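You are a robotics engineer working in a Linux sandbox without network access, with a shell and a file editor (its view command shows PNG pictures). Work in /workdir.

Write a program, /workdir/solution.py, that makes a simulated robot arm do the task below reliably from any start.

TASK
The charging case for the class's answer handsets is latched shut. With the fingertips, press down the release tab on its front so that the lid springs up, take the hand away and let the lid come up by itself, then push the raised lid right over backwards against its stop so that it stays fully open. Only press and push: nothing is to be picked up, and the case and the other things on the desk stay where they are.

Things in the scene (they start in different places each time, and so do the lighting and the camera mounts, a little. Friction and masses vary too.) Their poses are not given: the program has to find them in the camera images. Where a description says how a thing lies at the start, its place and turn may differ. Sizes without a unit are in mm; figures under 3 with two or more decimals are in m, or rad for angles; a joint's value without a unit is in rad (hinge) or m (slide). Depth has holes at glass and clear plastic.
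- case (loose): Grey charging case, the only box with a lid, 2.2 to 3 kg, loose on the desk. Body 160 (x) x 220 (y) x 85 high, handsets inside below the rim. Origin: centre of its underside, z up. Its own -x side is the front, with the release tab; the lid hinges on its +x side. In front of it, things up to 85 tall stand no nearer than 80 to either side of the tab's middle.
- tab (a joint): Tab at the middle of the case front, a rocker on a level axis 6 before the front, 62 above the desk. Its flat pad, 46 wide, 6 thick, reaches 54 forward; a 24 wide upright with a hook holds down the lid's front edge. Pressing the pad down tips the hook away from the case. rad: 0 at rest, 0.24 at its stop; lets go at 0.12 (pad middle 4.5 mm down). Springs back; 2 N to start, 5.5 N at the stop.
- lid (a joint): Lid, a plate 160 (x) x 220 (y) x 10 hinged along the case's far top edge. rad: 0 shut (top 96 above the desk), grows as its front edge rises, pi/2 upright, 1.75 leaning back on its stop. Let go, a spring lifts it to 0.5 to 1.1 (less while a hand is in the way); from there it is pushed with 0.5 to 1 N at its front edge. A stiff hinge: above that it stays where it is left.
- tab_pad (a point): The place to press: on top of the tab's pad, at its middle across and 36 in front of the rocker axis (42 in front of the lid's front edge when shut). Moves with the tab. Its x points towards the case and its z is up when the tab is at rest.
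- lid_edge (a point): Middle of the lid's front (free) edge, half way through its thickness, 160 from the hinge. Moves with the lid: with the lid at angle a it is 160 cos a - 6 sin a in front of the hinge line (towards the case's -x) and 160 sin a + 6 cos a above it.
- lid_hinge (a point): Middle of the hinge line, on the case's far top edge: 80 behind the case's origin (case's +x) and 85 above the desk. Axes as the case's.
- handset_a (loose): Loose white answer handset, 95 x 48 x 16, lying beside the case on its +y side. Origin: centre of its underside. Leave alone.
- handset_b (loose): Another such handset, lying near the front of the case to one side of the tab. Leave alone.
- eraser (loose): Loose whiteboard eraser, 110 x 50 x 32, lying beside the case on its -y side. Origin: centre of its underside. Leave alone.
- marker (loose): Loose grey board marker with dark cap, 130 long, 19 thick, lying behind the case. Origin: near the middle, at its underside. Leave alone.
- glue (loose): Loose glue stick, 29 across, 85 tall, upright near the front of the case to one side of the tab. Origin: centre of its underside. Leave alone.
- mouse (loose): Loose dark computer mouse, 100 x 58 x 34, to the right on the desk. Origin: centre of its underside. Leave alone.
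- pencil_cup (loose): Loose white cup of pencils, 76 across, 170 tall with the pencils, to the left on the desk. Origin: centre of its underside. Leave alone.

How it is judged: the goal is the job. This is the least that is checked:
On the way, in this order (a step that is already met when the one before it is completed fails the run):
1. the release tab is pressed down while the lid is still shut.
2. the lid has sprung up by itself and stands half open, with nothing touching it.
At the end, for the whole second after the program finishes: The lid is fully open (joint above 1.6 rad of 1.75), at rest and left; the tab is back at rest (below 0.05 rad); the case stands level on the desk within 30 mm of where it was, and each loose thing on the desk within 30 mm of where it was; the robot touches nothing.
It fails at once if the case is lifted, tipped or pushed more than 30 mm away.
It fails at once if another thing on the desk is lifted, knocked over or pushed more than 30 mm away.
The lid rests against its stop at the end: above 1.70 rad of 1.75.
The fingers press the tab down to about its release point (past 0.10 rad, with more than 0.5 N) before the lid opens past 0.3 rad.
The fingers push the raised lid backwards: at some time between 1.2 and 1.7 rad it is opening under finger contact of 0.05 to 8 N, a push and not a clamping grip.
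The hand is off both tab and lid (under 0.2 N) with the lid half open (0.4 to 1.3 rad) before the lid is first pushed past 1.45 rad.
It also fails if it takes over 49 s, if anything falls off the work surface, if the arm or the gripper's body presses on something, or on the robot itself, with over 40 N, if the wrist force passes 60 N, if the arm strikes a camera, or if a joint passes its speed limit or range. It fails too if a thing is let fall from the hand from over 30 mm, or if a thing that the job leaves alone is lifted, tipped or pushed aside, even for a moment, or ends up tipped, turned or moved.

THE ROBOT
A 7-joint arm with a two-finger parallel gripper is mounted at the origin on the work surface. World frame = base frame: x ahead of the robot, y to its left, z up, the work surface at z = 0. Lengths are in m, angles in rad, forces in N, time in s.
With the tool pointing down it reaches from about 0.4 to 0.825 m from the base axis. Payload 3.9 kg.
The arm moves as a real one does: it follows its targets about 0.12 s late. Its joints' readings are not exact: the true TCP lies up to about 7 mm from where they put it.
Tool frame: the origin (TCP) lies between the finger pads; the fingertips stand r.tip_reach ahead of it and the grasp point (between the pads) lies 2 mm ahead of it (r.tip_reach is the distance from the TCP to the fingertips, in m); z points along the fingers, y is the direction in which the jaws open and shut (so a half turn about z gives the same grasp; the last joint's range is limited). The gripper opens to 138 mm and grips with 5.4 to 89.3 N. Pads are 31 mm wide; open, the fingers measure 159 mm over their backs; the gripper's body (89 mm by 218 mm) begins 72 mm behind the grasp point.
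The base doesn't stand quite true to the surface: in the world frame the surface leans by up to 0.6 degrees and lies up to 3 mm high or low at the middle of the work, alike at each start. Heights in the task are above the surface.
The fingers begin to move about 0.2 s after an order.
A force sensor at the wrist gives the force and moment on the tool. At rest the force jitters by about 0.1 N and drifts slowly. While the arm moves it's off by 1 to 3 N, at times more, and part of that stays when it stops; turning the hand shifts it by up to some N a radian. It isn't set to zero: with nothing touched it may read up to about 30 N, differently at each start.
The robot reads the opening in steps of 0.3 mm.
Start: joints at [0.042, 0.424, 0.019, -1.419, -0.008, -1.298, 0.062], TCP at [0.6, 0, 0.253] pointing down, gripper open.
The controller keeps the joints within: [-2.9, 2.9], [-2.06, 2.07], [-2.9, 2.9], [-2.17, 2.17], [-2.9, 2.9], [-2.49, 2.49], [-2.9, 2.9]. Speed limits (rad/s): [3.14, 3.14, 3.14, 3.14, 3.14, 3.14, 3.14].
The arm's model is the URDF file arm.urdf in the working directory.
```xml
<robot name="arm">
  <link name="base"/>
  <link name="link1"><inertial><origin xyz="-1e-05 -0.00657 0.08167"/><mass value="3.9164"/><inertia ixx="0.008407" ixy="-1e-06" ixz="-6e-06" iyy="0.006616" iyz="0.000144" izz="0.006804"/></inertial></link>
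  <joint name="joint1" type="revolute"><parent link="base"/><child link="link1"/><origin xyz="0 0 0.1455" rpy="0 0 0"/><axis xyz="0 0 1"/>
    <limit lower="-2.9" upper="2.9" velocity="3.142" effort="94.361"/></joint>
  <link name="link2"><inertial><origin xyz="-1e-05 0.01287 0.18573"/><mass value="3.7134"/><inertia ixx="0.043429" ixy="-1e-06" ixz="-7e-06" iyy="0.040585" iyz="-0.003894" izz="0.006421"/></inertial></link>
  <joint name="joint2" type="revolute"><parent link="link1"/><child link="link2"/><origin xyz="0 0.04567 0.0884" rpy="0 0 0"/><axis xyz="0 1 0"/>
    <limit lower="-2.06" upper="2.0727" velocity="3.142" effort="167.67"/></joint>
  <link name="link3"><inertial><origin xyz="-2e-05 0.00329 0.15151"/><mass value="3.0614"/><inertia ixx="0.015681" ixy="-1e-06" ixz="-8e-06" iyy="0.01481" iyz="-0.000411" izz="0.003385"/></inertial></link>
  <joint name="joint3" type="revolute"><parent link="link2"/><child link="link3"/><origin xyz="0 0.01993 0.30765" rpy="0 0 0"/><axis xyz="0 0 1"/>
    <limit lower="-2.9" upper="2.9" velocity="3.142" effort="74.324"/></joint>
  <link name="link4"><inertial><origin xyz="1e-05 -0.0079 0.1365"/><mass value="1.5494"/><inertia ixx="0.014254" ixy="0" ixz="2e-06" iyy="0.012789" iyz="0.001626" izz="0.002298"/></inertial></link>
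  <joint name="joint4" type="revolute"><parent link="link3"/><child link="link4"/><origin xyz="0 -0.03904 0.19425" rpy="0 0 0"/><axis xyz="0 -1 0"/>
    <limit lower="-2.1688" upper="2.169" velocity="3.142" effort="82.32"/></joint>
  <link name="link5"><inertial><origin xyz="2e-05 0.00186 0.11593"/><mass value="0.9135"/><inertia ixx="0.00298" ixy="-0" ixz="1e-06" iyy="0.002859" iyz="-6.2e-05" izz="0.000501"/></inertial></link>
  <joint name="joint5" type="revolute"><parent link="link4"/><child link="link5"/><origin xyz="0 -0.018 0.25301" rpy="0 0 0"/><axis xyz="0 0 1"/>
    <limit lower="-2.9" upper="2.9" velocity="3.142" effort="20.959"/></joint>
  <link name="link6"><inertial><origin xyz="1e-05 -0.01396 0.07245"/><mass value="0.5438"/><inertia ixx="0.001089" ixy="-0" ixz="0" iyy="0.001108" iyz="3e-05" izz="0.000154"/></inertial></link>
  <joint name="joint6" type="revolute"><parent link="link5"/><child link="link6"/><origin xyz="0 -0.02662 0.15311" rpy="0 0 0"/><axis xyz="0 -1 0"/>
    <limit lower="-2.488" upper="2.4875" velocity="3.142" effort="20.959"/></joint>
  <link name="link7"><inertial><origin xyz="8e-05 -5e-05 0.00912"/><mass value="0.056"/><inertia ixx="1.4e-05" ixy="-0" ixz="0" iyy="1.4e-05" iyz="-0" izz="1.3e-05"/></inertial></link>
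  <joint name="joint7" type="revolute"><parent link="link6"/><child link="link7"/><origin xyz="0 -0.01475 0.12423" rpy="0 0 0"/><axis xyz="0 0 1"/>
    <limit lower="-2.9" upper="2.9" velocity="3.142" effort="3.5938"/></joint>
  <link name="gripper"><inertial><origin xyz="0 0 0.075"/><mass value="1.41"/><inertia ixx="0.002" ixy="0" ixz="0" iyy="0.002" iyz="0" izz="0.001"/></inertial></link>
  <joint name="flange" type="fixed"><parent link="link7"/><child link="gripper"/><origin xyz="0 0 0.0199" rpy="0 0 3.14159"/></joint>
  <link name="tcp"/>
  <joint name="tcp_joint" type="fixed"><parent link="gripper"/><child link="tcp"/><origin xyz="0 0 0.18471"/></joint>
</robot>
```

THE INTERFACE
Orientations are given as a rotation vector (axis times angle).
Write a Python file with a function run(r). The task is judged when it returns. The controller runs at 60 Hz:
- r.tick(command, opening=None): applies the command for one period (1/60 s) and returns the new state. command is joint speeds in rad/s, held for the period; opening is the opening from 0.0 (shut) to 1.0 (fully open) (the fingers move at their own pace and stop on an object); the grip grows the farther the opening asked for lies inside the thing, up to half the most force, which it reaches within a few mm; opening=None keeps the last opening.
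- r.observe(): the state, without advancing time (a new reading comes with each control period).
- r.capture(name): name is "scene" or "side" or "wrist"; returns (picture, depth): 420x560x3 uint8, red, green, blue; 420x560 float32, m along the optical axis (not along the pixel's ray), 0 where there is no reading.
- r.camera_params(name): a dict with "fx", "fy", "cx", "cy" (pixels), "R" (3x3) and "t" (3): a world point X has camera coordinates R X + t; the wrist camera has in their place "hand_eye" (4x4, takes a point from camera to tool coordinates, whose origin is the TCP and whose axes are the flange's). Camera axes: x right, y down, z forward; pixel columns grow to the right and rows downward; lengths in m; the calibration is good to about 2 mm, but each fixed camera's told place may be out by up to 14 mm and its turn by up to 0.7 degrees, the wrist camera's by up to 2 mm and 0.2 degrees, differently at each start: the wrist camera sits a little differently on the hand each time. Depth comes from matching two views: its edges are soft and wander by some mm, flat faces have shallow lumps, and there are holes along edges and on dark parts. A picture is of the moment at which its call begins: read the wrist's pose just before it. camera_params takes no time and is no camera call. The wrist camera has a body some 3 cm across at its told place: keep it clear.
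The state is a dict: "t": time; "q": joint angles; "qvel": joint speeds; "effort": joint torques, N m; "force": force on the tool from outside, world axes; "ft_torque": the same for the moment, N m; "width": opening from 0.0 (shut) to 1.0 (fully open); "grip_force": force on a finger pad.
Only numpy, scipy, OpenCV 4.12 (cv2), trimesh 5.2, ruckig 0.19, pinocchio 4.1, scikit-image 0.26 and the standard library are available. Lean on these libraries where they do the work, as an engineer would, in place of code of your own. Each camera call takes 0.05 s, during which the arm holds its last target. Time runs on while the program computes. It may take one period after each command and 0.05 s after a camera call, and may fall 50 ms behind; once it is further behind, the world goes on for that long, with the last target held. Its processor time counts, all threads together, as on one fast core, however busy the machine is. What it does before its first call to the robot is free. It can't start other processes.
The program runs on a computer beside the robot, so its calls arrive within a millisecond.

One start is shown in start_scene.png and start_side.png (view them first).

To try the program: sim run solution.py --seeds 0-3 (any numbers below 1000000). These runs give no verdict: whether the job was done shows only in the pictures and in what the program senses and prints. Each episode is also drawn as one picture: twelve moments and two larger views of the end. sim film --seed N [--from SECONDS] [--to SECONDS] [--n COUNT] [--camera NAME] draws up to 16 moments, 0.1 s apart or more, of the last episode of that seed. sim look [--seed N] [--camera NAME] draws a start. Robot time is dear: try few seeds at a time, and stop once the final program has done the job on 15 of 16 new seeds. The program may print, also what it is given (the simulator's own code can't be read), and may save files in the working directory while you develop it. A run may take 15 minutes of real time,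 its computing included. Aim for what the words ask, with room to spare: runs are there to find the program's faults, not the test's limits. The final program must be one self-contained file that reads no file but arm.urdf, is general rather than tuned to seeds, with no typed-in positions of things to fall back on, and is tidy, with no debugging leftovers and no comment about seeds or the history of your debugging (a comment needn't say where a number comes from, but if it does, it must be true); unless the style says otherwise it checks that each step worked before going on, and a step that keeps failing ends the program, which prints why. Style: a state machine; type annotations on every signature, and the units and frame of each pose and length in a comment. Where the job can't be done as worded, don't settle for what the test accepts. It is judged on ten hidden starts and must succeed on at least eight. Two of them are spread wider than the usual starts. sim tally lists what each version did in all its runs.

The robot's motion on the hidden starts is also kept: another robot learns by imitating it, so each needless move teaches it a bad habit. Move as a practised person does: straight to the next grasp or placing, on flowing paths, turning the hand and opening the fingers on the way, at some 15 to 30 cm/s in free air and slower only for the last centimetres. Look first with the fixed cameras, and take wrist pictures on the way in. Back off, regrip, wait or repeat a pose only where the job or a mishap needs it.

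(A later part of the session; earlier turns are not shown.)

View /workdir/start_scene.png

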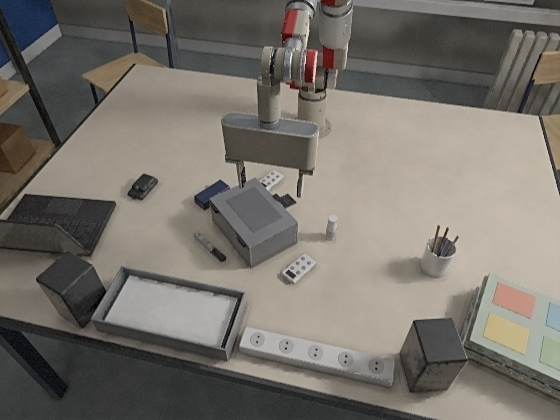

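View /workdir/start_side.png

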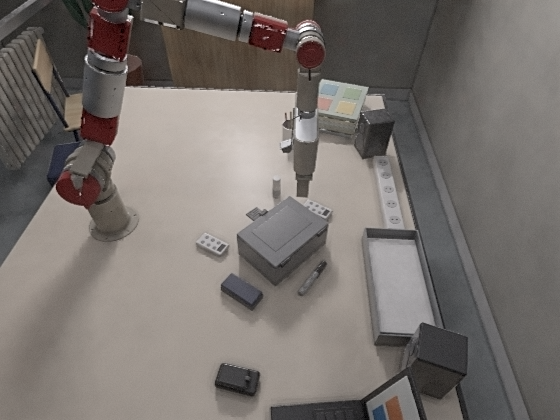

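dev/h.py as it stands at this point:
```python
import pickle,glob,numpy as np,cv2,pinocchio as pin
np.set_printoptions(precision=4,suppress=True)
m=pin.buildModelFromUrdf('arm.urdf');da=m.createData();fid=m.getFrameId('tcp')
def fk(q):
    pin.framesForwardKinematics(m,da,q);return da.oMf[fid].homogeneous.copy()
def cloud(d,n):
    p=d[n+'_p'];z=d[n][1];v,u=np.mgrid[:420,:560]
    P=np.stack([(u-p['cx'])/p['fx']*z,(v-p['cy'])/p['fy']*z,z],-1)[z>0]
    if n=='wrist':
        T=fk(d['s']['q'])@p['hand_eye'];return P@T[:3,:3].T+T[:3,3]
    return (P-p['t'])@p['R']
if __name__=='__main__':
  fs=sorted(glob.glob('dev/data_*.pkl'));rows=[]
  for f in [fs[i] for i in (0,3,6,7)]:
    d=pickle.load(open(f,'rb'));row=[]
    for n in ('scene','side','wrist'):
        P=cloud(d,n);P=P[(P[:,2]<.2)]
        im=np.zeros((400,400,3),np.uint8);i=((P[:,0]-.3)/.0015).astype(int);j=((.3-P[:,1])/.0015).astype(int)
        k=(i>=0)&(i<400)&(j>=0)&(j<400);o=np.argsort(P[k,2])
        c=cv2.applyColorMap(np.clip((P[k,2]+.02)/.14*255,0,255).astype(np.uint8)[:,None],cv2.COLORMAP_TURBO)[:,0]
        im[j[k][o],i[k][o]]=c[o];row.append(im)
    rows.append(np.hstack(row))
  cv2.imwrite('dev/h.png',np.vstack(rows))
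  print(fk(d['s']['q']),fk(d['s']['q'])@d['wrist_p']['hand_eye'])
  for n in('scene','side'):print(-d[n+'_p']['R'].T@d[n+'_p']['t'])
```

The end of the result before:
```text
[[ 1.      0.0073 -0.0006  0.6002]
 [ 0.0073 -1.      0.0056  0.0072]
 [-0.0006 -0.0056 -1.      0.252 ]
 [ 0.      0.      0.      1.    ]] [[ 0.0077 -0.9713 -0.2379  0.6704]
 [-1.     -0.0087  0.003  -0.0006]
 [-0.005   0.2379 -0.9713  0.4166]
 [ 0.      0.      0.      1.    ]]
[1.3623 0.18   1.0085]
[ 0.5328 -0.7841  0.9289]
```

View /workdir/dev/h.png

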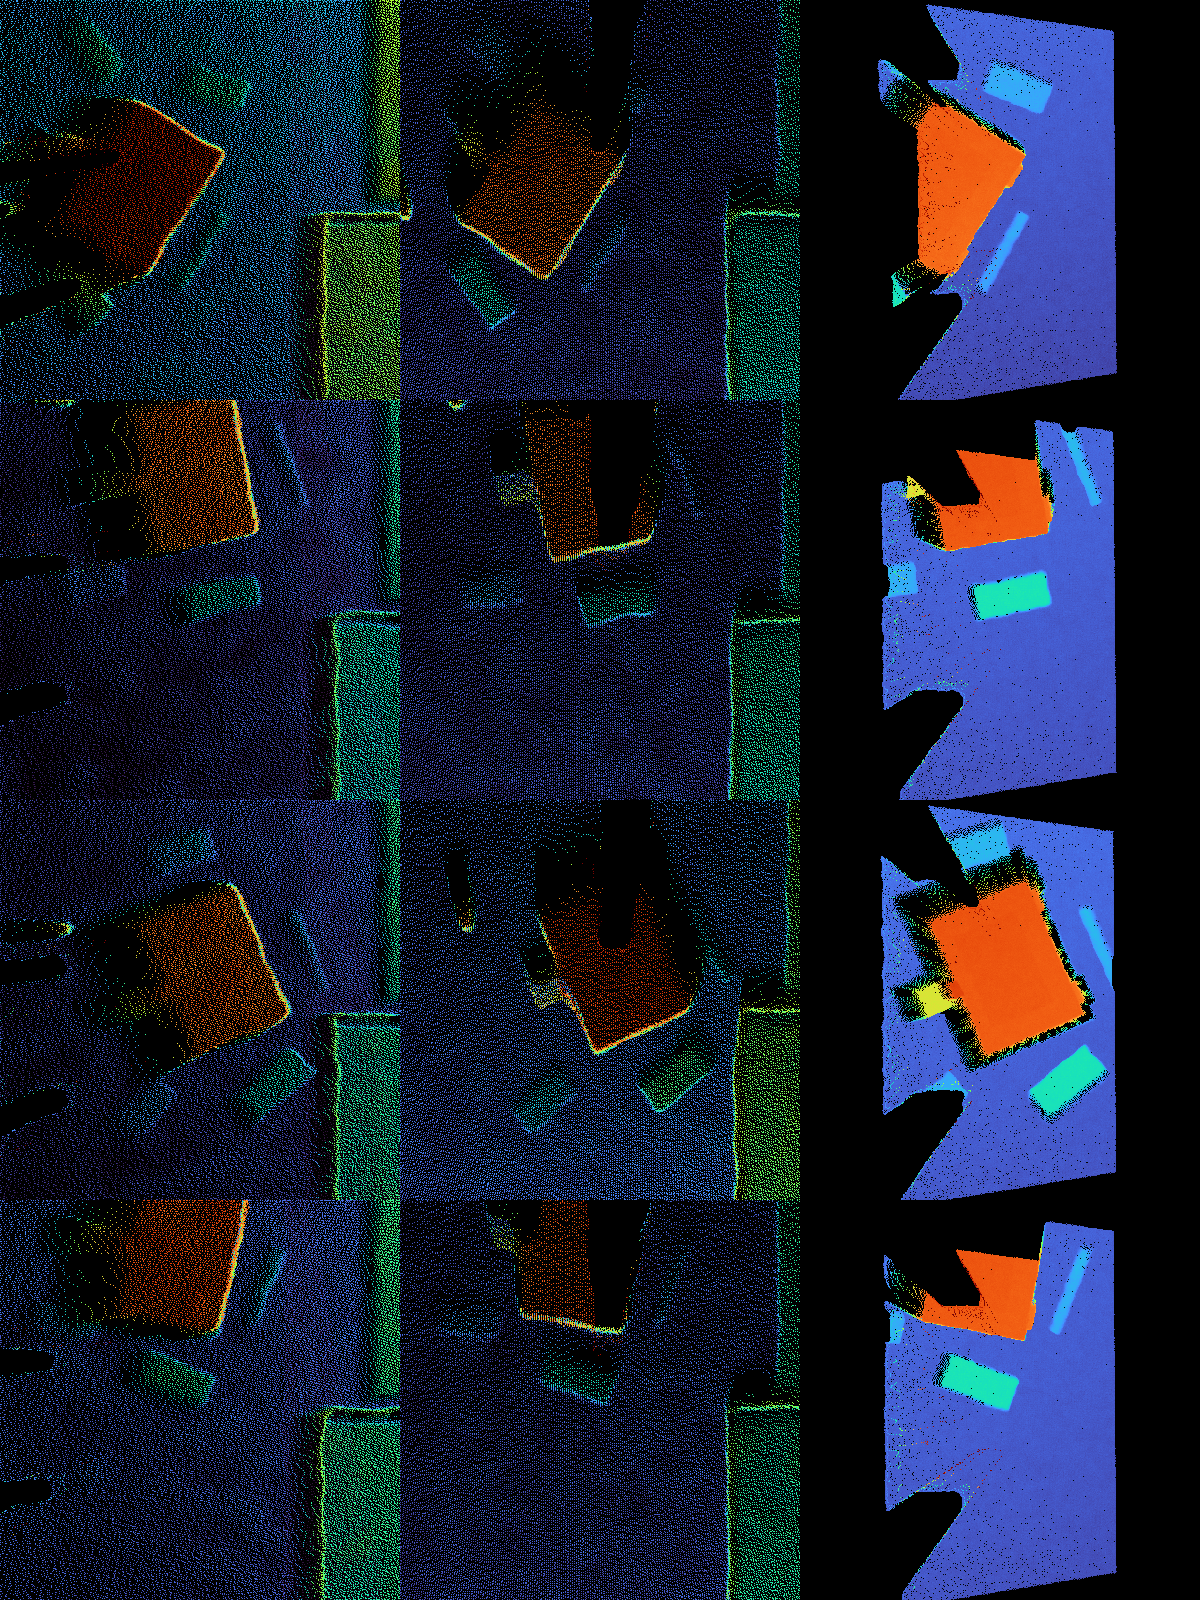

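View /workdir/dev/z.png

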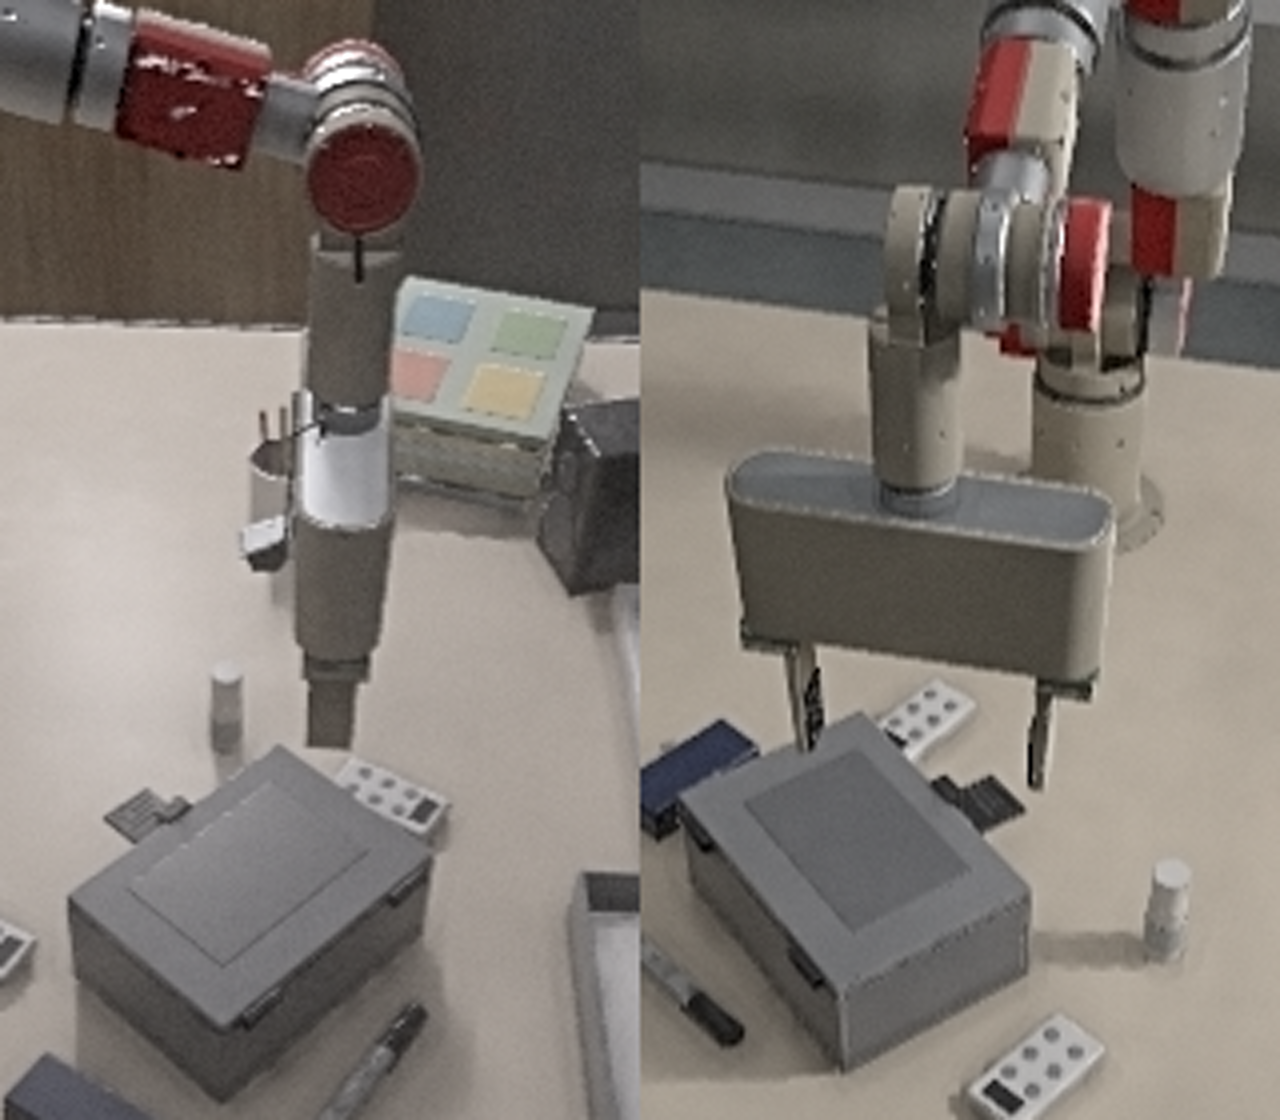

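```bash
cd /workdir; cat > dev/c.py <<'E'
import sys;sys.path.insert(0,'dev')
from h import *
import time
def desk(P):
    Q=P[(np.hypot(P[:,0],P[:,1])<.95)&(P[:,0]>.15)&(abs(P[:,2])<.04)][::7]
    A=np.c_[Q[:,:2],np.ones(len(Q))];c=np.array([0,0,np.median(Q[:,2])])
    for tol in(.015,.008,.004):
        k=abs(Q[:,2]-A@c)<tol;c=np.linalg.lstsq(A[k],Q[k,2],rcond=None)[0]
    return c
ims=[]
for f in sorted(glob.glob('dev/data_*.pkl')):
    d=pickle.load(open(f,'rb'));im=np.zeros((300,400,3),np.uint8).transpose(1,0,2).copy()
    for ci,n in enumerate(('scene','side','wrist')):
        P=cloud(d,n);c=desk(P);h=P[:,2]-P[:,:2]@c[:2]-c[2]
        k=(abs(h-.096)<.008);Q=P[k]
        i=((Q[:,0]-.3)/.002).astype(int);j=((.4-Q[:,1])/.002).astype(int);k=(i>=0)&(i<300)&(j>=0)&(j<400)
        im[j[k],i[k],ci]=255
        print(n,c,np.median(h[(abs(h-.096)<.012)]).round(4),end=' ')
    print();ims.append(im)
cv2.imwrite('dev/h.png',cv2.resize(np.vstack([np.hstack(ims[:4]),np.hstack(ims[4:])]),None,fx=1.5,fy=1.5))
E
python3 dev/c.py
```

View /workdir/dev/h.png

```text
scene [-0.0003  0.0111  0.0118] 0.0884 side [-0.0041  0.0089 -0.0042] 0.0951 wrist [-0.0058  0.0109 -0.0032] 0.0965 
scene [ 0.0092 -0.0011 -0.0094] 0.0893 side [ 0.008  -0.0075 -0.0147] 0.0953 wrist [-0.006   0.0091 -0.0015] 0.0962 
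scene [ 0.0072  0.0141 -0.0171] 0.089 side [ 0.0142  0.008  -0.0078] 0.0952 wrist [-0.0052  0.0066 -0.0021] 0.096 
scene [ 0.0092  0.0095 -0.0145] 0.0898 side [ 0.0011  0.0011 -0.008 ] 0.0941 wrist [-0.0056  0.009  -0.0018] 0.0961 
scene [0.0001 0.004  0.0091] 0.0887 side [ 0.0012  0.009  -0.0052] 0.094 wrist [-0.0057  0.0087 -0.005 ] 0.0964 
scene [ 0.003  -0.0021  0.0006] 0.0894 side [ 0.0076  0.0099 -0.0008] 0.0945 wrist [-0.0054  0.0082 -0.0016] 0.0957 
scene [ 0.013   0.0054 -0.0147] 0.0892 side [ 0.0142  0.0027 -0.0054] 0.0953 wrist [-0.0057  0.0092 -0.0007] 0.0962 
scene [ 0.0006  0.0069 -0.0028] 0.0898 side [ 0.0056  0.0049 -0.0084] 0.0946 wrist [-0.007   0.0075 -0.0016] 0.0961
```

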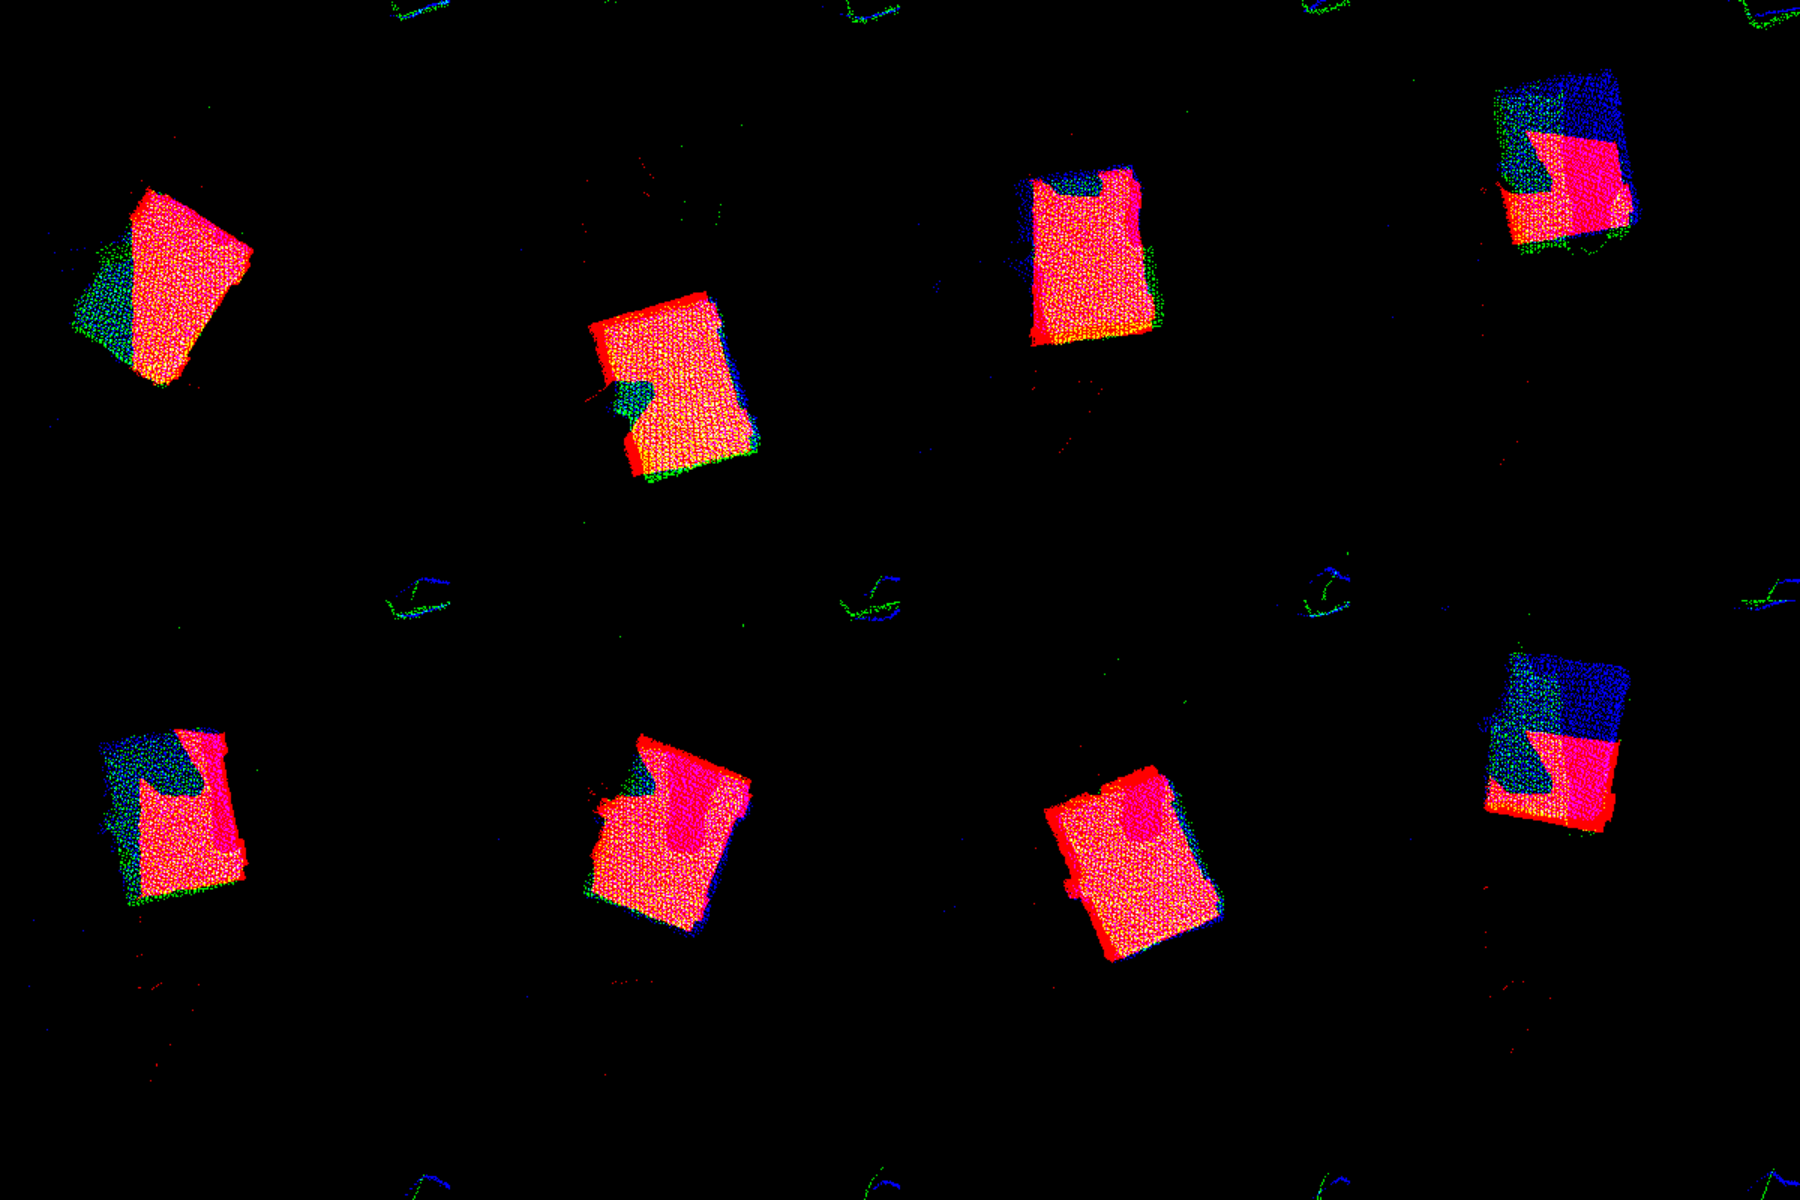

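```bash
cd /workdir; rm cap.py; cat > solution.py <<'E'
"""Open the handsets' charging case: press its tab, let the lid rise, push the lid to its stop.

Units: m, rad, s, N. Frames:
  world  the robot's base frame.
  case   origin at the centre of the case's underside, x from the tab towards the hinge, z up.
  tool   origin at the TCP, z along the fingers, wrist camera on its +x side.
A pose is a 4x4 matrix that takes points from the named frame to the world frame.
The "tip" is the middle of the end face of the shut fingers.
"""
from __future__ import annotations

from dataclasses import dataclass
from enum import Enum, auto
from typing import Any, Callable

import cv2
import numpy as np
import pinocchio as pin
from scipy.spatial.transform import Rotation

Array = np.ndarray
cv2.setNumThreads(1)

# The case: lengths in m in the case frame, angles in rad about the hinge.
LID_LENGTH = 0.160
LID_WIDTH = 0.220
LID_TOP = 0.096
HINGE_X, HINGE_Z = 0.080, 0.085
LID_INNER_FACE = 0.001  # m from the hinge line, along the lid's normal
LID_STOP = 1.75
PAD_TOP = 0.065
PAD_X = (-0.135, -0.108)  # the part of the pad that is clear of the hook
PAD_HALF_WIDTH = 0.018  # likewise clear of its edges

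# The robot.
DT = 1 / 60  # s
FINGER_HALF_WIDTH = 0.0155  # m along the tool's x
SHOULDER = np.array([0.0, 0.0, 0.2339])  # m, world
WRIST_TO_TCP = 0.3288  # m along the tool's z
ELBOW_MOST = 2.08  # rad, a little inside joint 4's range
JOINT_SPEED_MOST = 2.0  # rad/s

# The motion: tip positions in m in the case frame, speeds in m/s.
PRESS_X = -0.131  # puts the fingers' leading edge, which bears on the tipped pad, near its middle
LOOK_Z = 0.165
HOVER_Z = PAD_TOP + 0.008
CLEAR_Z = 0.115  # above the hook
FREE_SPEED = 0.28
LOOK_SPEED = 0.13
PUSH_SPEED = 0.16
MEET_SPEED = 0.07
PRESS_SPEED = 0.02
STOP_SPEED = 0.015
ACCELERATION = 0.8  # m/s^2

MAX_TRIES = 3
UP = np.array([0.0, 0.0, 1.0])


class StepFailed(Exception):
    """A step cannot be completed; the message says why."""


# ---------------------------------------------------------------- geometry

def transform(pose: Array, points: Array) -> Array:
    """Apply a 4x4 pose to points (..., 3), in m."""
    return points @ pose[:3, :3].T + pose[:3, 3]


def pose_on_desk(desk: Array, x: float, y: float, yaw: float) -> Array:
    """Pose of a frame on the desk z = desk . (x, y, 1), at world (x, y) m, turned by yaw rad."""
    normal = np.array([-desk[0], -desk[1], 1.0])
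    normal /= np.linalg.norm(normal)
    left = np.cross(normal, [np.cos(yaw), np.sin(yaw), 0.0])
    left /= np.linalg.norm(left)
    pose = np.eye(4)
    pose[:3, :3] = np.column_stack([np.cross(left, normal), left, normal])
    pose[:3, 3] = x, y, desk @ [x, y, 1.0]
    return pose


def yaw_of(pose: Array) -> float:
    """Heading of a pose's x axis in the world, in rad."""
    return float(np.arctan2(pose[1, 0], pose[0, 0]))


def curve(start: Array, leave: Array, arrive: Array, end: Array) -> Array:
    """Points (m) on the cubic Bezier curve from start to end with the handles leave and arrive."""
    u = np.linspace(0.0, 1.0, 80)[:, None]
    return ((1 - u) ** 3 * start + 3 * (1 - u) ** 2 * u * (start + leave)
            + 3 * (1 - u) * u ** 2 * (end - arrive) + u ** 3 * end)


def push_points(angles: Array) -> Array:
    """Tip positions (m, case frame) at which upright fingers touch the lid at these angles (rad).

    The tip hangs below the lid's free edge by an overlap that shrinks as the lid opens. The
    fingers thus rise faster than the edge, so friction helps to lift the lid and cannot jam it.
    """
    overlap = 0.017 + 0.014 * np.exp(-(angles - 0.5) / 0.45)
    edge_x = HINGE_X - LID_LENGTH * np.cos(angles) + LID_INNER_FACE * np.sin(angles)
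    edge_z = HINGE_Z + LID_LENGTH * np.sin(angles) + LID_INNER_FACE * np.cos(angles)
    past_upright = overlap * np.tan(np.maximum(angles - np.pi / 2, 0.0))
    return np.column_stack([edge_x - past_upright - FINGER_HALF_WIDTH,
                            np.zeros_like(angles), edge_z - overlap])


# ---------------------------------------------------------------- vision

@dataclass
class View:
    """One depth picture."""
    depth: Array  # m along the optical axis, 0 where there is no reading
    intrinsics: Array  # 3x3, pixels
    pose: Array  # camera frame to world

    def points(self, step: int) -> Array:
        """World points (m) of every step-th pixel that has a reading."""
        rows, columns = np.nonzero(self.depth[::step, ::step])
        pixels = np.column_stack([columns * step, rows * step, np.ones(len(rows))])
        rays = pixels @ np.linalg.inv(self.intrinsics).T
        return transform(self.pose, rays * self.depth[::step, ::step][rows, columns, None])


def fit_desk(view: View) -> Array:
    """The desk as this view sees it: (a, b, c) of z = a x + b y + c, in m in the world."""
    points = view.points(6)
    points = points[(np.abs(points[:, 2]) < 0.04) & (points[:, 0] > 0.15)
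                    & (np.hypot(points[:, 0], points[:, 1]) < 0.95)]
    if len(points) < 200:
        raise StepFailed("too little of the desk is in view")
    basis = np.column_stack([points[:, :2], np.ones(len(points))])
    desk = np.array([0.0, 0.0, np.median(points[:, 2])])
    for tolerance in (0.015, 0.008, 0.004):
        near = np.abs(points[:, 2] - basis @ desk) < tolerance
        desk = np.linalg.lstsq(basis[near], points[near, 2], rcond=None)[0]
    return desk


def level_evidence(view: View, frame: Array, xs: Array, ys: Array, height: float,
                   tolerance: float) -> Array:
    """Map over the grid xs by ys at a height (all m, in frame): is there a surface at that level?

    +1 where the view sees one, -1 where it sees past that level, 0 where it cannot tell.
    """
    to_camera = np.linalg.inv(view.pose) @ frame
    cell_to_frame = np.array([[xs[1] - xs[0], 0, xs[0]], [0, ys[1] - ys[0], ys[0]],
                              [0, 0, height], [0, 0, 1]])
    homography = view.intrinsics @ (to_camera @ cell_to_frame)[:3]
    seen = cv2.warpPerspective(view.depth, homography, (len(xs), len(ys)),
                               flags=cv2.INTER_NEAREST | cv2.WARP_INVERSE_MAP)
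    expected = (homography[2, 0] * np.arange(len(xs))
                + homography[2, 1] * np.arange(len(ys))[:, None] + homography[2, 2])
    drop = np.linalg.inv(to_camera)[2, 3] - height
    below = (seen / expected - 1) * drop
    evidence = np.select([seen == 0, np.abs(below) < tolerance, below > 0], [0, 1, -1], 0)
    return evidence.astype(np.float32)


def match_lid(evidence: Array, xs: Array, ys: Array, yaws: Array) -> tuple[float, float, float, float]:
    """Best place of the shut lid in an evidence map: x, y (m) and yaw (rad) in the map's frame,
    and a score: the evidence for a surface on the lid less that around it, per lid area."""
    cell = xs[1] - xs[0]
    size = (len(xs), len(ys))
    inner = tuple(2 * round(length / cell / 2) + 1 for length in (LID_LENGTH, LID_WIDTH))
    outer = tuple(cells + 2 * round(0.02 / cell) for cells in inner)
    best = (0.0, 0.0, 0.0, -np.inf)
    for yaw in yaws:
        turn = cv2.getRotationMatrix2D((size[0] / 2, size[1] / 2), float(np.degrees(yaw)), 1.0)
        turned = cv2.warpAffine(evidence, turn, size)
        on, around = (cv2.boxFilter(turned, -1, box, normalize=False, borderType=cv2.BORDER_CONSTANT)
                      for box in (inner, outer))
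        _, peak, _, place = cv2.minMaxLoc(2 * on - around)
        score = peak / (inner[0] * inner[1])
        if score > best[3]:
            column, row = cv2.invertAffineTransform(turn) @ [*place, 1.0]
            best = (xs[0] + column * cell, ys[0] + row * cell, float(yaw), score)
    return best


def find_case(views: list[View]) -> Array:
    """Rough pose of the case from the fixed cameras; its front is the long side nearer the robot."""
    xs, ys = np.arange(0.25, 0.92, 0.005), np.arange(-0.5, 0.5, 0.005)  # m, world
    evidence = np.mean([level_evidence(view, pose_on_desk(fit_desk(view), 0.0, 0.0, 0.0),
                                       xs, ys, LID_TOP, 0.016) for view in views], axis=0)
    x, y, yaw, score = match_lid(evidence, xs, ys, np.radians(np.arange(-90, 90, 3)))
    if score < 0.6:
        raise StepFailed(f"the fixed cameras see no shut case (best match {score:.2f})")
    if x * np.cos(yaw) + y * np.sin(yaw) < 0:
        yaw -= np.copysign(np.pi, yaw)
    return pose_on_desk(np.zeros(3), x, y, yaw)


def refine_case(view: View, rough: Array) -> Array:
    """Pose of the case from a wrist view of its front half, checked by finding the tab's pad."""
    desk = fit_desk(view)
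    frame = pose_on_desk(desk, rough[0, 3], rough[1, 3], yaw_of(rough))
    xs, ys = np.arange(-0.14, 0.14, 0.001), np.arange(-0.17, 0.17, 0.001)  # m, rough case frame
    evidence = cv2.GaussianBlur(level_evidence(view, frame, xs, ys, LID_TOP, 0.010), (0, 0), 3)
    x, y, yaw, score = match_lid(evidence, xs, ys, np.radians(np.arange(-6, 6.1, 0.5)))
    centre = transform(frame, np.array([x, y, 0.0]))
    case = pose_on_desk(desk, centre[0], centre[1], yaw_of(frame) + yaw)
    pad = level_evidence(view, case, np.linspace(*PAD_X, 14),
                         np.linspace(-PAD_HALF_WIDTH, PAD_HALF_WIDTH, 18), PAD_TOP, 0.006).mean()
    if score < 0.3 or pad < 0.3:
        raise StepFailed(f"the wrist camera does not see lid and tab (matches {score:.2f}, {pad:.2f})")
    return case


def lid_angle(view: View, case: Array) -> float:
    """The lid's angle (rad) from the slope of the largest flat face that runs to the hinge."""
    points = transform(np.linalg.inv(case), view.points(2)) - [HINGE_X, 0.0, HINGE_Z]
    radius = np.hypot(points[:, 0], points[:, 2])
    points = points[(np.abs(points[:, 1]) < 0.085) & (radius > 0.03) & (radius < 0.15)
                    & (points[:, 2] > -0.015)][:, ::2]
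    most, face = 0, points
    for angle in np.arange(0.0, 1.9, 0.04):
        offsets = points @ [np.sin(angle), np.cos(angle)]
        counts, edges = np.histogram(offsets, bins=16, range=(-0.02, 0.044))
        counts = counts[1:] + counts[:-1]
        if counts.max() > most:
            most, face = counts.max(), points[np.abs(offsets - edges[counts.argmax() + 1]) < 0.006]
    if most < 60:
        raise StepFailed("the lid cannot be seen")
    along = np.linalg.eigh(np.cov(face.T))[1][:, 1]
    along *= np.sign(along @ face.mean(axis=0))
    return float(np.arctan2(along[1], -along[0]))


# ---------------------------------------------------------------- the arm

class Arm:
    """Moves the tip of the shut, downward-pointing fingers along paths in the world frame."""

    def __init__(self, robot: Any) -> None:
        self.model = pin.buildModelFromUrdf("arm.urdf")
        self.data = self.model.createData()
        self.tcp = self.model.getFrameId("tcp")
        folded = self.tool_pose(np.array([0, 0, 0, -ELBOW_MOST, 0, 0, 0]))
        wrist = transform(folded, -WRIST_TO_TCP * UP)
        self.least_stretch = np.linalg.norm(wrist - SHOULDER)  # m, shoulder to wrist
        self.robot = robot
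        self.state = robot.observe()
        self.q = np.array(self.state["q"])  # rad, commanded
        self.posture = self.q.copy()  # rad, preferred
        start = self.tool_pose(self.q)
        self.tip = transform(start, robot.tip_reach * UP)  # m, world, commanded
        self.yaw = yaw_of(start)  # rad, world, commanded
        self.speed = 0.0  # m/s along the path
        self.forces = [np.array(self.state["force"])]  # N, world, one for each period

    def tool_pose(self, q: Array) -> Array:
        """Pose of the tool at the joint angles q (rad)."""
        pin.framesForwardKinematics(self.model, self.data, q)
        return self.data.oMf[self.tcp].homogeneous

    def measured_tip(self) -> Array:
        """Where the joint readings put the tip (m, world)."""
        return transform(self.tool_pose(self.state["q"]), self.robot.tip_reach * UP)

    def force(self, periods: int) -> Array:
        """The wrist force (N, world, not zeroed), averaged over the last periods."""
        return np.mean(self.forces[-periods:], axis=0)

    def look(self, camera: str) -> View:
        """Take a depth picture."""
        params = self.robot.camera_params(camera)
        if "hand_eye" in params:
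            pose = self.tool_pose(self.robot.observe()["q"]) @ params["hand_eye"]
        else:
            pose = np.linalg.inv(pin.SE3(np.array(params["R"]), np.array(params["t"])).homogeneous)
        intrinsics = np.array([[params["fx"], 0, params["cx"]], [0, params["fy"], params["cy"]], [0, 0, 1]])
        return View(self.robot.capture(camera)[1], intrinsics, pose)

    def attitude(self, tip: Array, yaw: float) -> Array:
        """Tool rotation for a tip position (m, world): straight down, but near the base leaning
        outwards as far as the elbow's range demands."""
        length = WRIST_TO_TCP + self.robot.tip_reach
        radius = np.hypot(tip[0], tip[1])
        rise = tip[2] + length - SHOULDER[2]
        shortfall = np.sqrt(max(self.least_stretch ** 2 - rise ** 2, 0.0)) - radius
        lean = 0.005 * np.logaddexp(0.0, shortfall / 0.005) / length
        outwards = Rotation.from_rotvec(lean * np.array([-tip[1], tip[0], 0.0]) / radius)
        return (outwards * Rotation.from_euler("xz", [np.pi, yaw])).as_matrix()

    def step(self, tip: Array, yaw: float) -> None:
        """Command the tip position (m, world) and hand yaw (rad) for one period."""
        rotation = self.attitude(tip, yaw)
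        position = tip - self.robot.tip_reach * rotation[:, 2]
        q = self.q.copy()
        drift = 3.0 * self.speed * DT * (self.posture - q) * [0, 0, 1, 0, 1, 0, 0]
        for pull in (drift, np.zeros(7)):
            pose = self.tool_pose(q)
            error = np.concatenate([position - pose[:3, 3], pin.log3(rotation @ pose[:3, :3].T)])
            jacobian = pin.computeFrameJacobian(self.model, self.data, q, self.tcp, pin.LOCAL_WORLD_ALIGNED)
            q += pull + jacobian.T @ np.linalg.solve(jacobian @ jacobian.T + 1e-5 * np.eye(6),
                                                     error - jacobian @ pull)
        q = np.clip(q, self.model.lowerPositionLimit + 0.02, self.model.upperPositionLimit - 0.02)
        command = (q - self.q) / DT
        command /= max(1.0, np.abs(command).max() / JOINT_SPEED_MOST)
        self.state = self.robot.tick(command, opening=0.0)
        self.q += command * DT
        self.tip, self.yaw = tip, yaw
        self.forces.append(np.array(self.state["force"]))

    def hold(self, seconds: float) -> None:
        """Stay at the commanded pose."""
        self.speed = 0.0
        for _ in range(round(seconds / DT)):
            self.step(self.tip, self.yaw)

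    def follow(self, path: Array, speed: float | Array, end_speed: float = 0.0,
               yaw: float | None = None, until: Callable[[], bool] | None = None) -> bool:
        """Move the tip along path (m, world) within speed (m/s, one or one per point), turning the
        hand to yaw (rad) on the way. Returns True if the condition `until` cut the move short."""
        steps = np.diff(path, axis=0)
        lengths = np.maximum(np.linalg.norm(steps, axis=1), 1e-9)
        along = np.concatenate([[0.0], np.cumsum(lengths)])
        bend = np.linalg.norm(np.diff(steps / lengths[:, None], axis=0), axis=1) / lengths[1:]
        limit = np.minimum(speed, np.sqrt(ACCELERATION / np.maximum(np.pad(bend, 1), 1e-6)))
        limit[-1] = end_speed
        braking = limit ** 2 + 2 * ACCELERATION * along
        squared = np.minimum.accumulate(braking[::-1])[::-1] - 2 * ACCELERATION * along
        start_yaw, turn = self.yaw, 0.0 if yaw is None else yaw - self.yaw
        done = 0.0
        while done < along[-1]:
            allowed = np.sqrt(max(np.interp(done + self.speed * DT / 2, along, squared), 0.004 ** 2))
            self.speed = min(self.speed + ACCELERATION * DT, allowed)
            done += self.speed * DT
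            share = min(done / along[-1], 1.0)
            tip = np.array([np.interp(done, along, axis) for axis in path.T])
            self.step(tip, start_yaw + turn * share ** 2 * (3 - 2 * share))
            if until is not None and until():
                self.speed = 0.0
                return True
        self.speed = end_speed
        return False


# ---------------------------------------------------------------- the job

class State(Enum):
    LOCATE = auto()
    APPROACH = auto()
    PRESS = auto()
    LET_RISE = auto()
    PUSH = auto()
    WITHDRAW = auto()
    DONE = auto()


class Job:
    """The state machine. Each handler does one step, checks it and returns the next state."""

    def __init__(self, robot: Any) -> None:
        self.arm = Arm(robot)
        self.case = np.eye(4)  # pose of the case
        self.angle = 0.0  # rad, the lid as last seen

    def at(self, x: float, z: float) -> Array:
        """World position (m) of the point (x, 0, z) of the case frame."""
        return transform(self.case, np.array([x, 0.0, z]))

    def locate(self) -> State:
        self.case = find_case([self.arm.look("scene"), self.arm.look("side")])
        return State.APPROACH

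    def approach(self) -> State:
        arm = self.arm
        look = self.at(PRESS_X, LOOK_Z)
        across = (look - arm.tip) * [1, 1, 0]
        arm.follow(curve(arm.tip, 0.4 * across, -0.05 * UP + 0.03 * across, look), FREE_SPEED, LOOK_SPEED, yaw_of(self.case))
        self.case = refine_case(arm.look("wrist"), self.case)
        arm.follow(curve(arm.tip, -0.02 * UP, -0.04 * UP, self.at(PRESS_X, HOVER_Z)),
                   0.18, PRESS_SPEED, yaw_of(self.case))
        return State.PRESS

    def press(self) -> State:
        arm = self.arm
        arm.follow(np.linspace(arm.tip, self.at(PRESS_X, PAD_TOP + 0.004), 5), PRESS_SPEED, PRESS_SPEED)
        zero = arm.force(4)
        arm.follow(np.linspace(arm.tip, self.at(PRESS_X, PAD_TOP - 0.012), 20), PRESS_SPEED,
                   until=lambda: (arm.force(2) - zero)[2] > 7.0)
        arm.hold(0.3)
        return State.LET_RISE

    def let_rise(self) -> State:
        arm = self.arm
        arm.follow(np.linspace(arm.tip, self.at(PRESS_X, CLEAR_Z), 20), FREE_SPEED)
        for _ in range(12):
            self.angle = lid_angle(arm.look("scene"), self.case)
            print("lid", arm.robot.observe()["t"], self.angle)
            arm.hold(0.1)
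        return State.PUSH

    def push(self) -> State:
        arm = self.arm
        angles = np.linspace(self.angle - 0.1, LID_STOP - 0.08, 80)
        arc = transform(self.case, push_points(angles))
        gap = np.linalg.norm(arc[0] - arm.tip)
        tangent = (arc[1] - arc[0]) / np.linalg.norm(arc[1] - arc[0])
        lead = curve(arm.tip, (arc[0] - arm.tip) / 3, tangent * gap / 4, arc[0])
        arm.follow(lead, FREE_SPEED, MEET_SPEED)
        arm.follow(arc, np.where(angles < self.angle + 0.05, MEET_SPEED, PUSH_SPEED), STOP_SPEED)
        last = transform(self.case, push_points(np.linspace(LID_STOP - 0.08, LID_STOP - 0.05, 5)))
        arm.follow(last, STOP_SPEED, STOP_SPEED)
        zero = arm.force(4)
        last = transform(self.case, push_points(np.linspace(LID_STOP - 0.05, LID_STOP + 0.05, 20)))
        print("stop", arm.follow(last, STOP_SPEED, until=lambda: (zero - arm.force(2)) @ self.case[:3, 0] > 1.5))
        arm.hold(0.3)
        return State.WITHDRAW

    def withdraw(self) -> State:
        arm = self.arm
        arm.follow(np.linspace(arm.tip, self.at(0.05, 0.25), 20), FREE_SPEED)
        arm.hold(0.2)
        print("lid", lid_angle(arm.look("scene"), self.case))
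        arm.look("wrist")
        return State.DONE

    def execute(self) -> None:
        handlers = {State.LOCATE: self.locate, State.APPROACH: self.approach, State.PRESS: self.press,
                    State.LET_RISE: self.let_rise, State.PUSH: self.push, State.WITHDRAW: self.withdraw}
        state = State.LOCATE
        while state is not State.DONE:
            state = handlers[state]()


def run(r: Any) -> None:
    """Open the case; if a step fails for good, say why and stop."""
    try:
        Job(r).execute()
    except StepFailed as reason:
        print(f"Stopped: {reason}")
E
cat > dev/tail.py <<'E'

import pickle as _pk, time as _tm
def run(r):
    log={'ticks':[],'caps':[],'states':[]}
    class P:
        tip_reach=r.tip_reach
        def observe(s): return r.observe()
        def camera_params(s,n): return r.camera_params(n)
        def capture(s,n):
            o=r.observe(); c=r.capture(n); log['caps'].append((n,o,c,r.camera_params(n))); return c
        def tick(s,c,opening=None):
            o=r.tick(c,opening); log['ticks'].append((o,np.array(c),job.arm.tip.copy())); return o
    job=Job(P())
    for n in [s.name.lower() for s in State if s.name!='DONE']:
        def w(f=getattr(job,n),n=n):
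            log['states'].append((n,r.observe()['t'])); return f()
        setattr(job,n,w)
    try: job.execute()
    except StepFailed as e: print('Stopped',e)
    finally:
        log['case']=job.case
        print([(n,round(t,2)) for n,t in log['states']], r.observe()['t'], job.case[:3,3].round(4), round(yaw_of(job.case),3))
        name='dev/log_%d.pkl'%(abs(log['caps'][0][3]['t'][0])*1e6); print(name)
        _pk.dump(log,open(name,'wb'))
E
cat > dev/t.py <<'E'
import sys;sys.path[:0]=['dev','.']
from h import *
import solution as S,time
def view(n,q,depth,p):
    K=np.array([[p['fx'],0,p['cx']],[0,p['fy'],p['cy']],[0,0,1]])
    if n=='wrist':T=fk(q)@p['hand_eye']
    else:
        T=np.eye(4);T[:3,:3]=p['R'];T[:3,3]=p['t'];T=np.linalg.inv(T)
    return S.View(depth,K,T)
if __name__=='__main__':
  for f in sorted(glob.glob('dev/data_*.pkl')):
    d=pickle.load(open(f,'rb'));V={n:view(n,d['s']['q'],d[n][1],d[n+'_p']) for n in('scene','side','wrist')}
    t=time.time();c=S.find_case([V['scene'],V['side']]);t=time.time()-t
    t2=time.time();a=S.lid_angle(V['scene'],c);t2=time.time()-t2
    print(c[:2,3],round(S.yaw_of(c),3),'r',np.hypot(*S.transform(c,np.array([-.131,0,0]))[:2]).round(3),round(t,3),'lid',round(a,3),round(t2,3),end=' ')
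    try:
        t=time.time();c=S.refine_case(V['wrist'],c);print(c[:2,3],S.yaw_of(c),time.time()-t)
    except S.StepFailed as e:print(e)
E
python3 dev/t.py
```

```text
[0.5169 0.0144] -0.576 r 0.416 0.017 lid 0.003 0.008 the wrist camera does not see lid and tab (matches 0.90, 0.00)
[ 0.6078 -0.1188] 0.314 r 0.509 0.015 lid -0.033 0.006 the wrist camera does not see lid and tab (matches 1.11, 0.18)
[0.5551 0.0611] 0.157 r 0.428 0.015 lid -0.015 0.005 the wrist camera does not see lid and tab (matches 1.07, 0.00)
[0.5905 0.1866] 0.105 r 0.492 0.016 lid -0.016 0.007 the wrist camera does not see lid and tab (matches 0.65, 0.25)
[0.5317 0.113 ] 0.157 r 0.413 0.016 lid 0.004 0.006 the wrist camera does not see lid and tab (matches 0.74, 0.00)
[0.5932 0.0772] -0.367 r 0.487 0.016 lid 0.02 0.006 [0.5897 0.0872] -0.3838829955517427 0.02272939682006836
[0.6251 0.0452] 0.419 r 0.505 0.016 lid -0.002 0.006 [0.6105 0.0488] 0.40145782677140374 0.023532390594482422
[0.5783 0.2137] -0.157 r 0.506 0.016 lid -0.008 0.008 the wrist camera does not see lid and tab (matches 0.53, 0.00)
```

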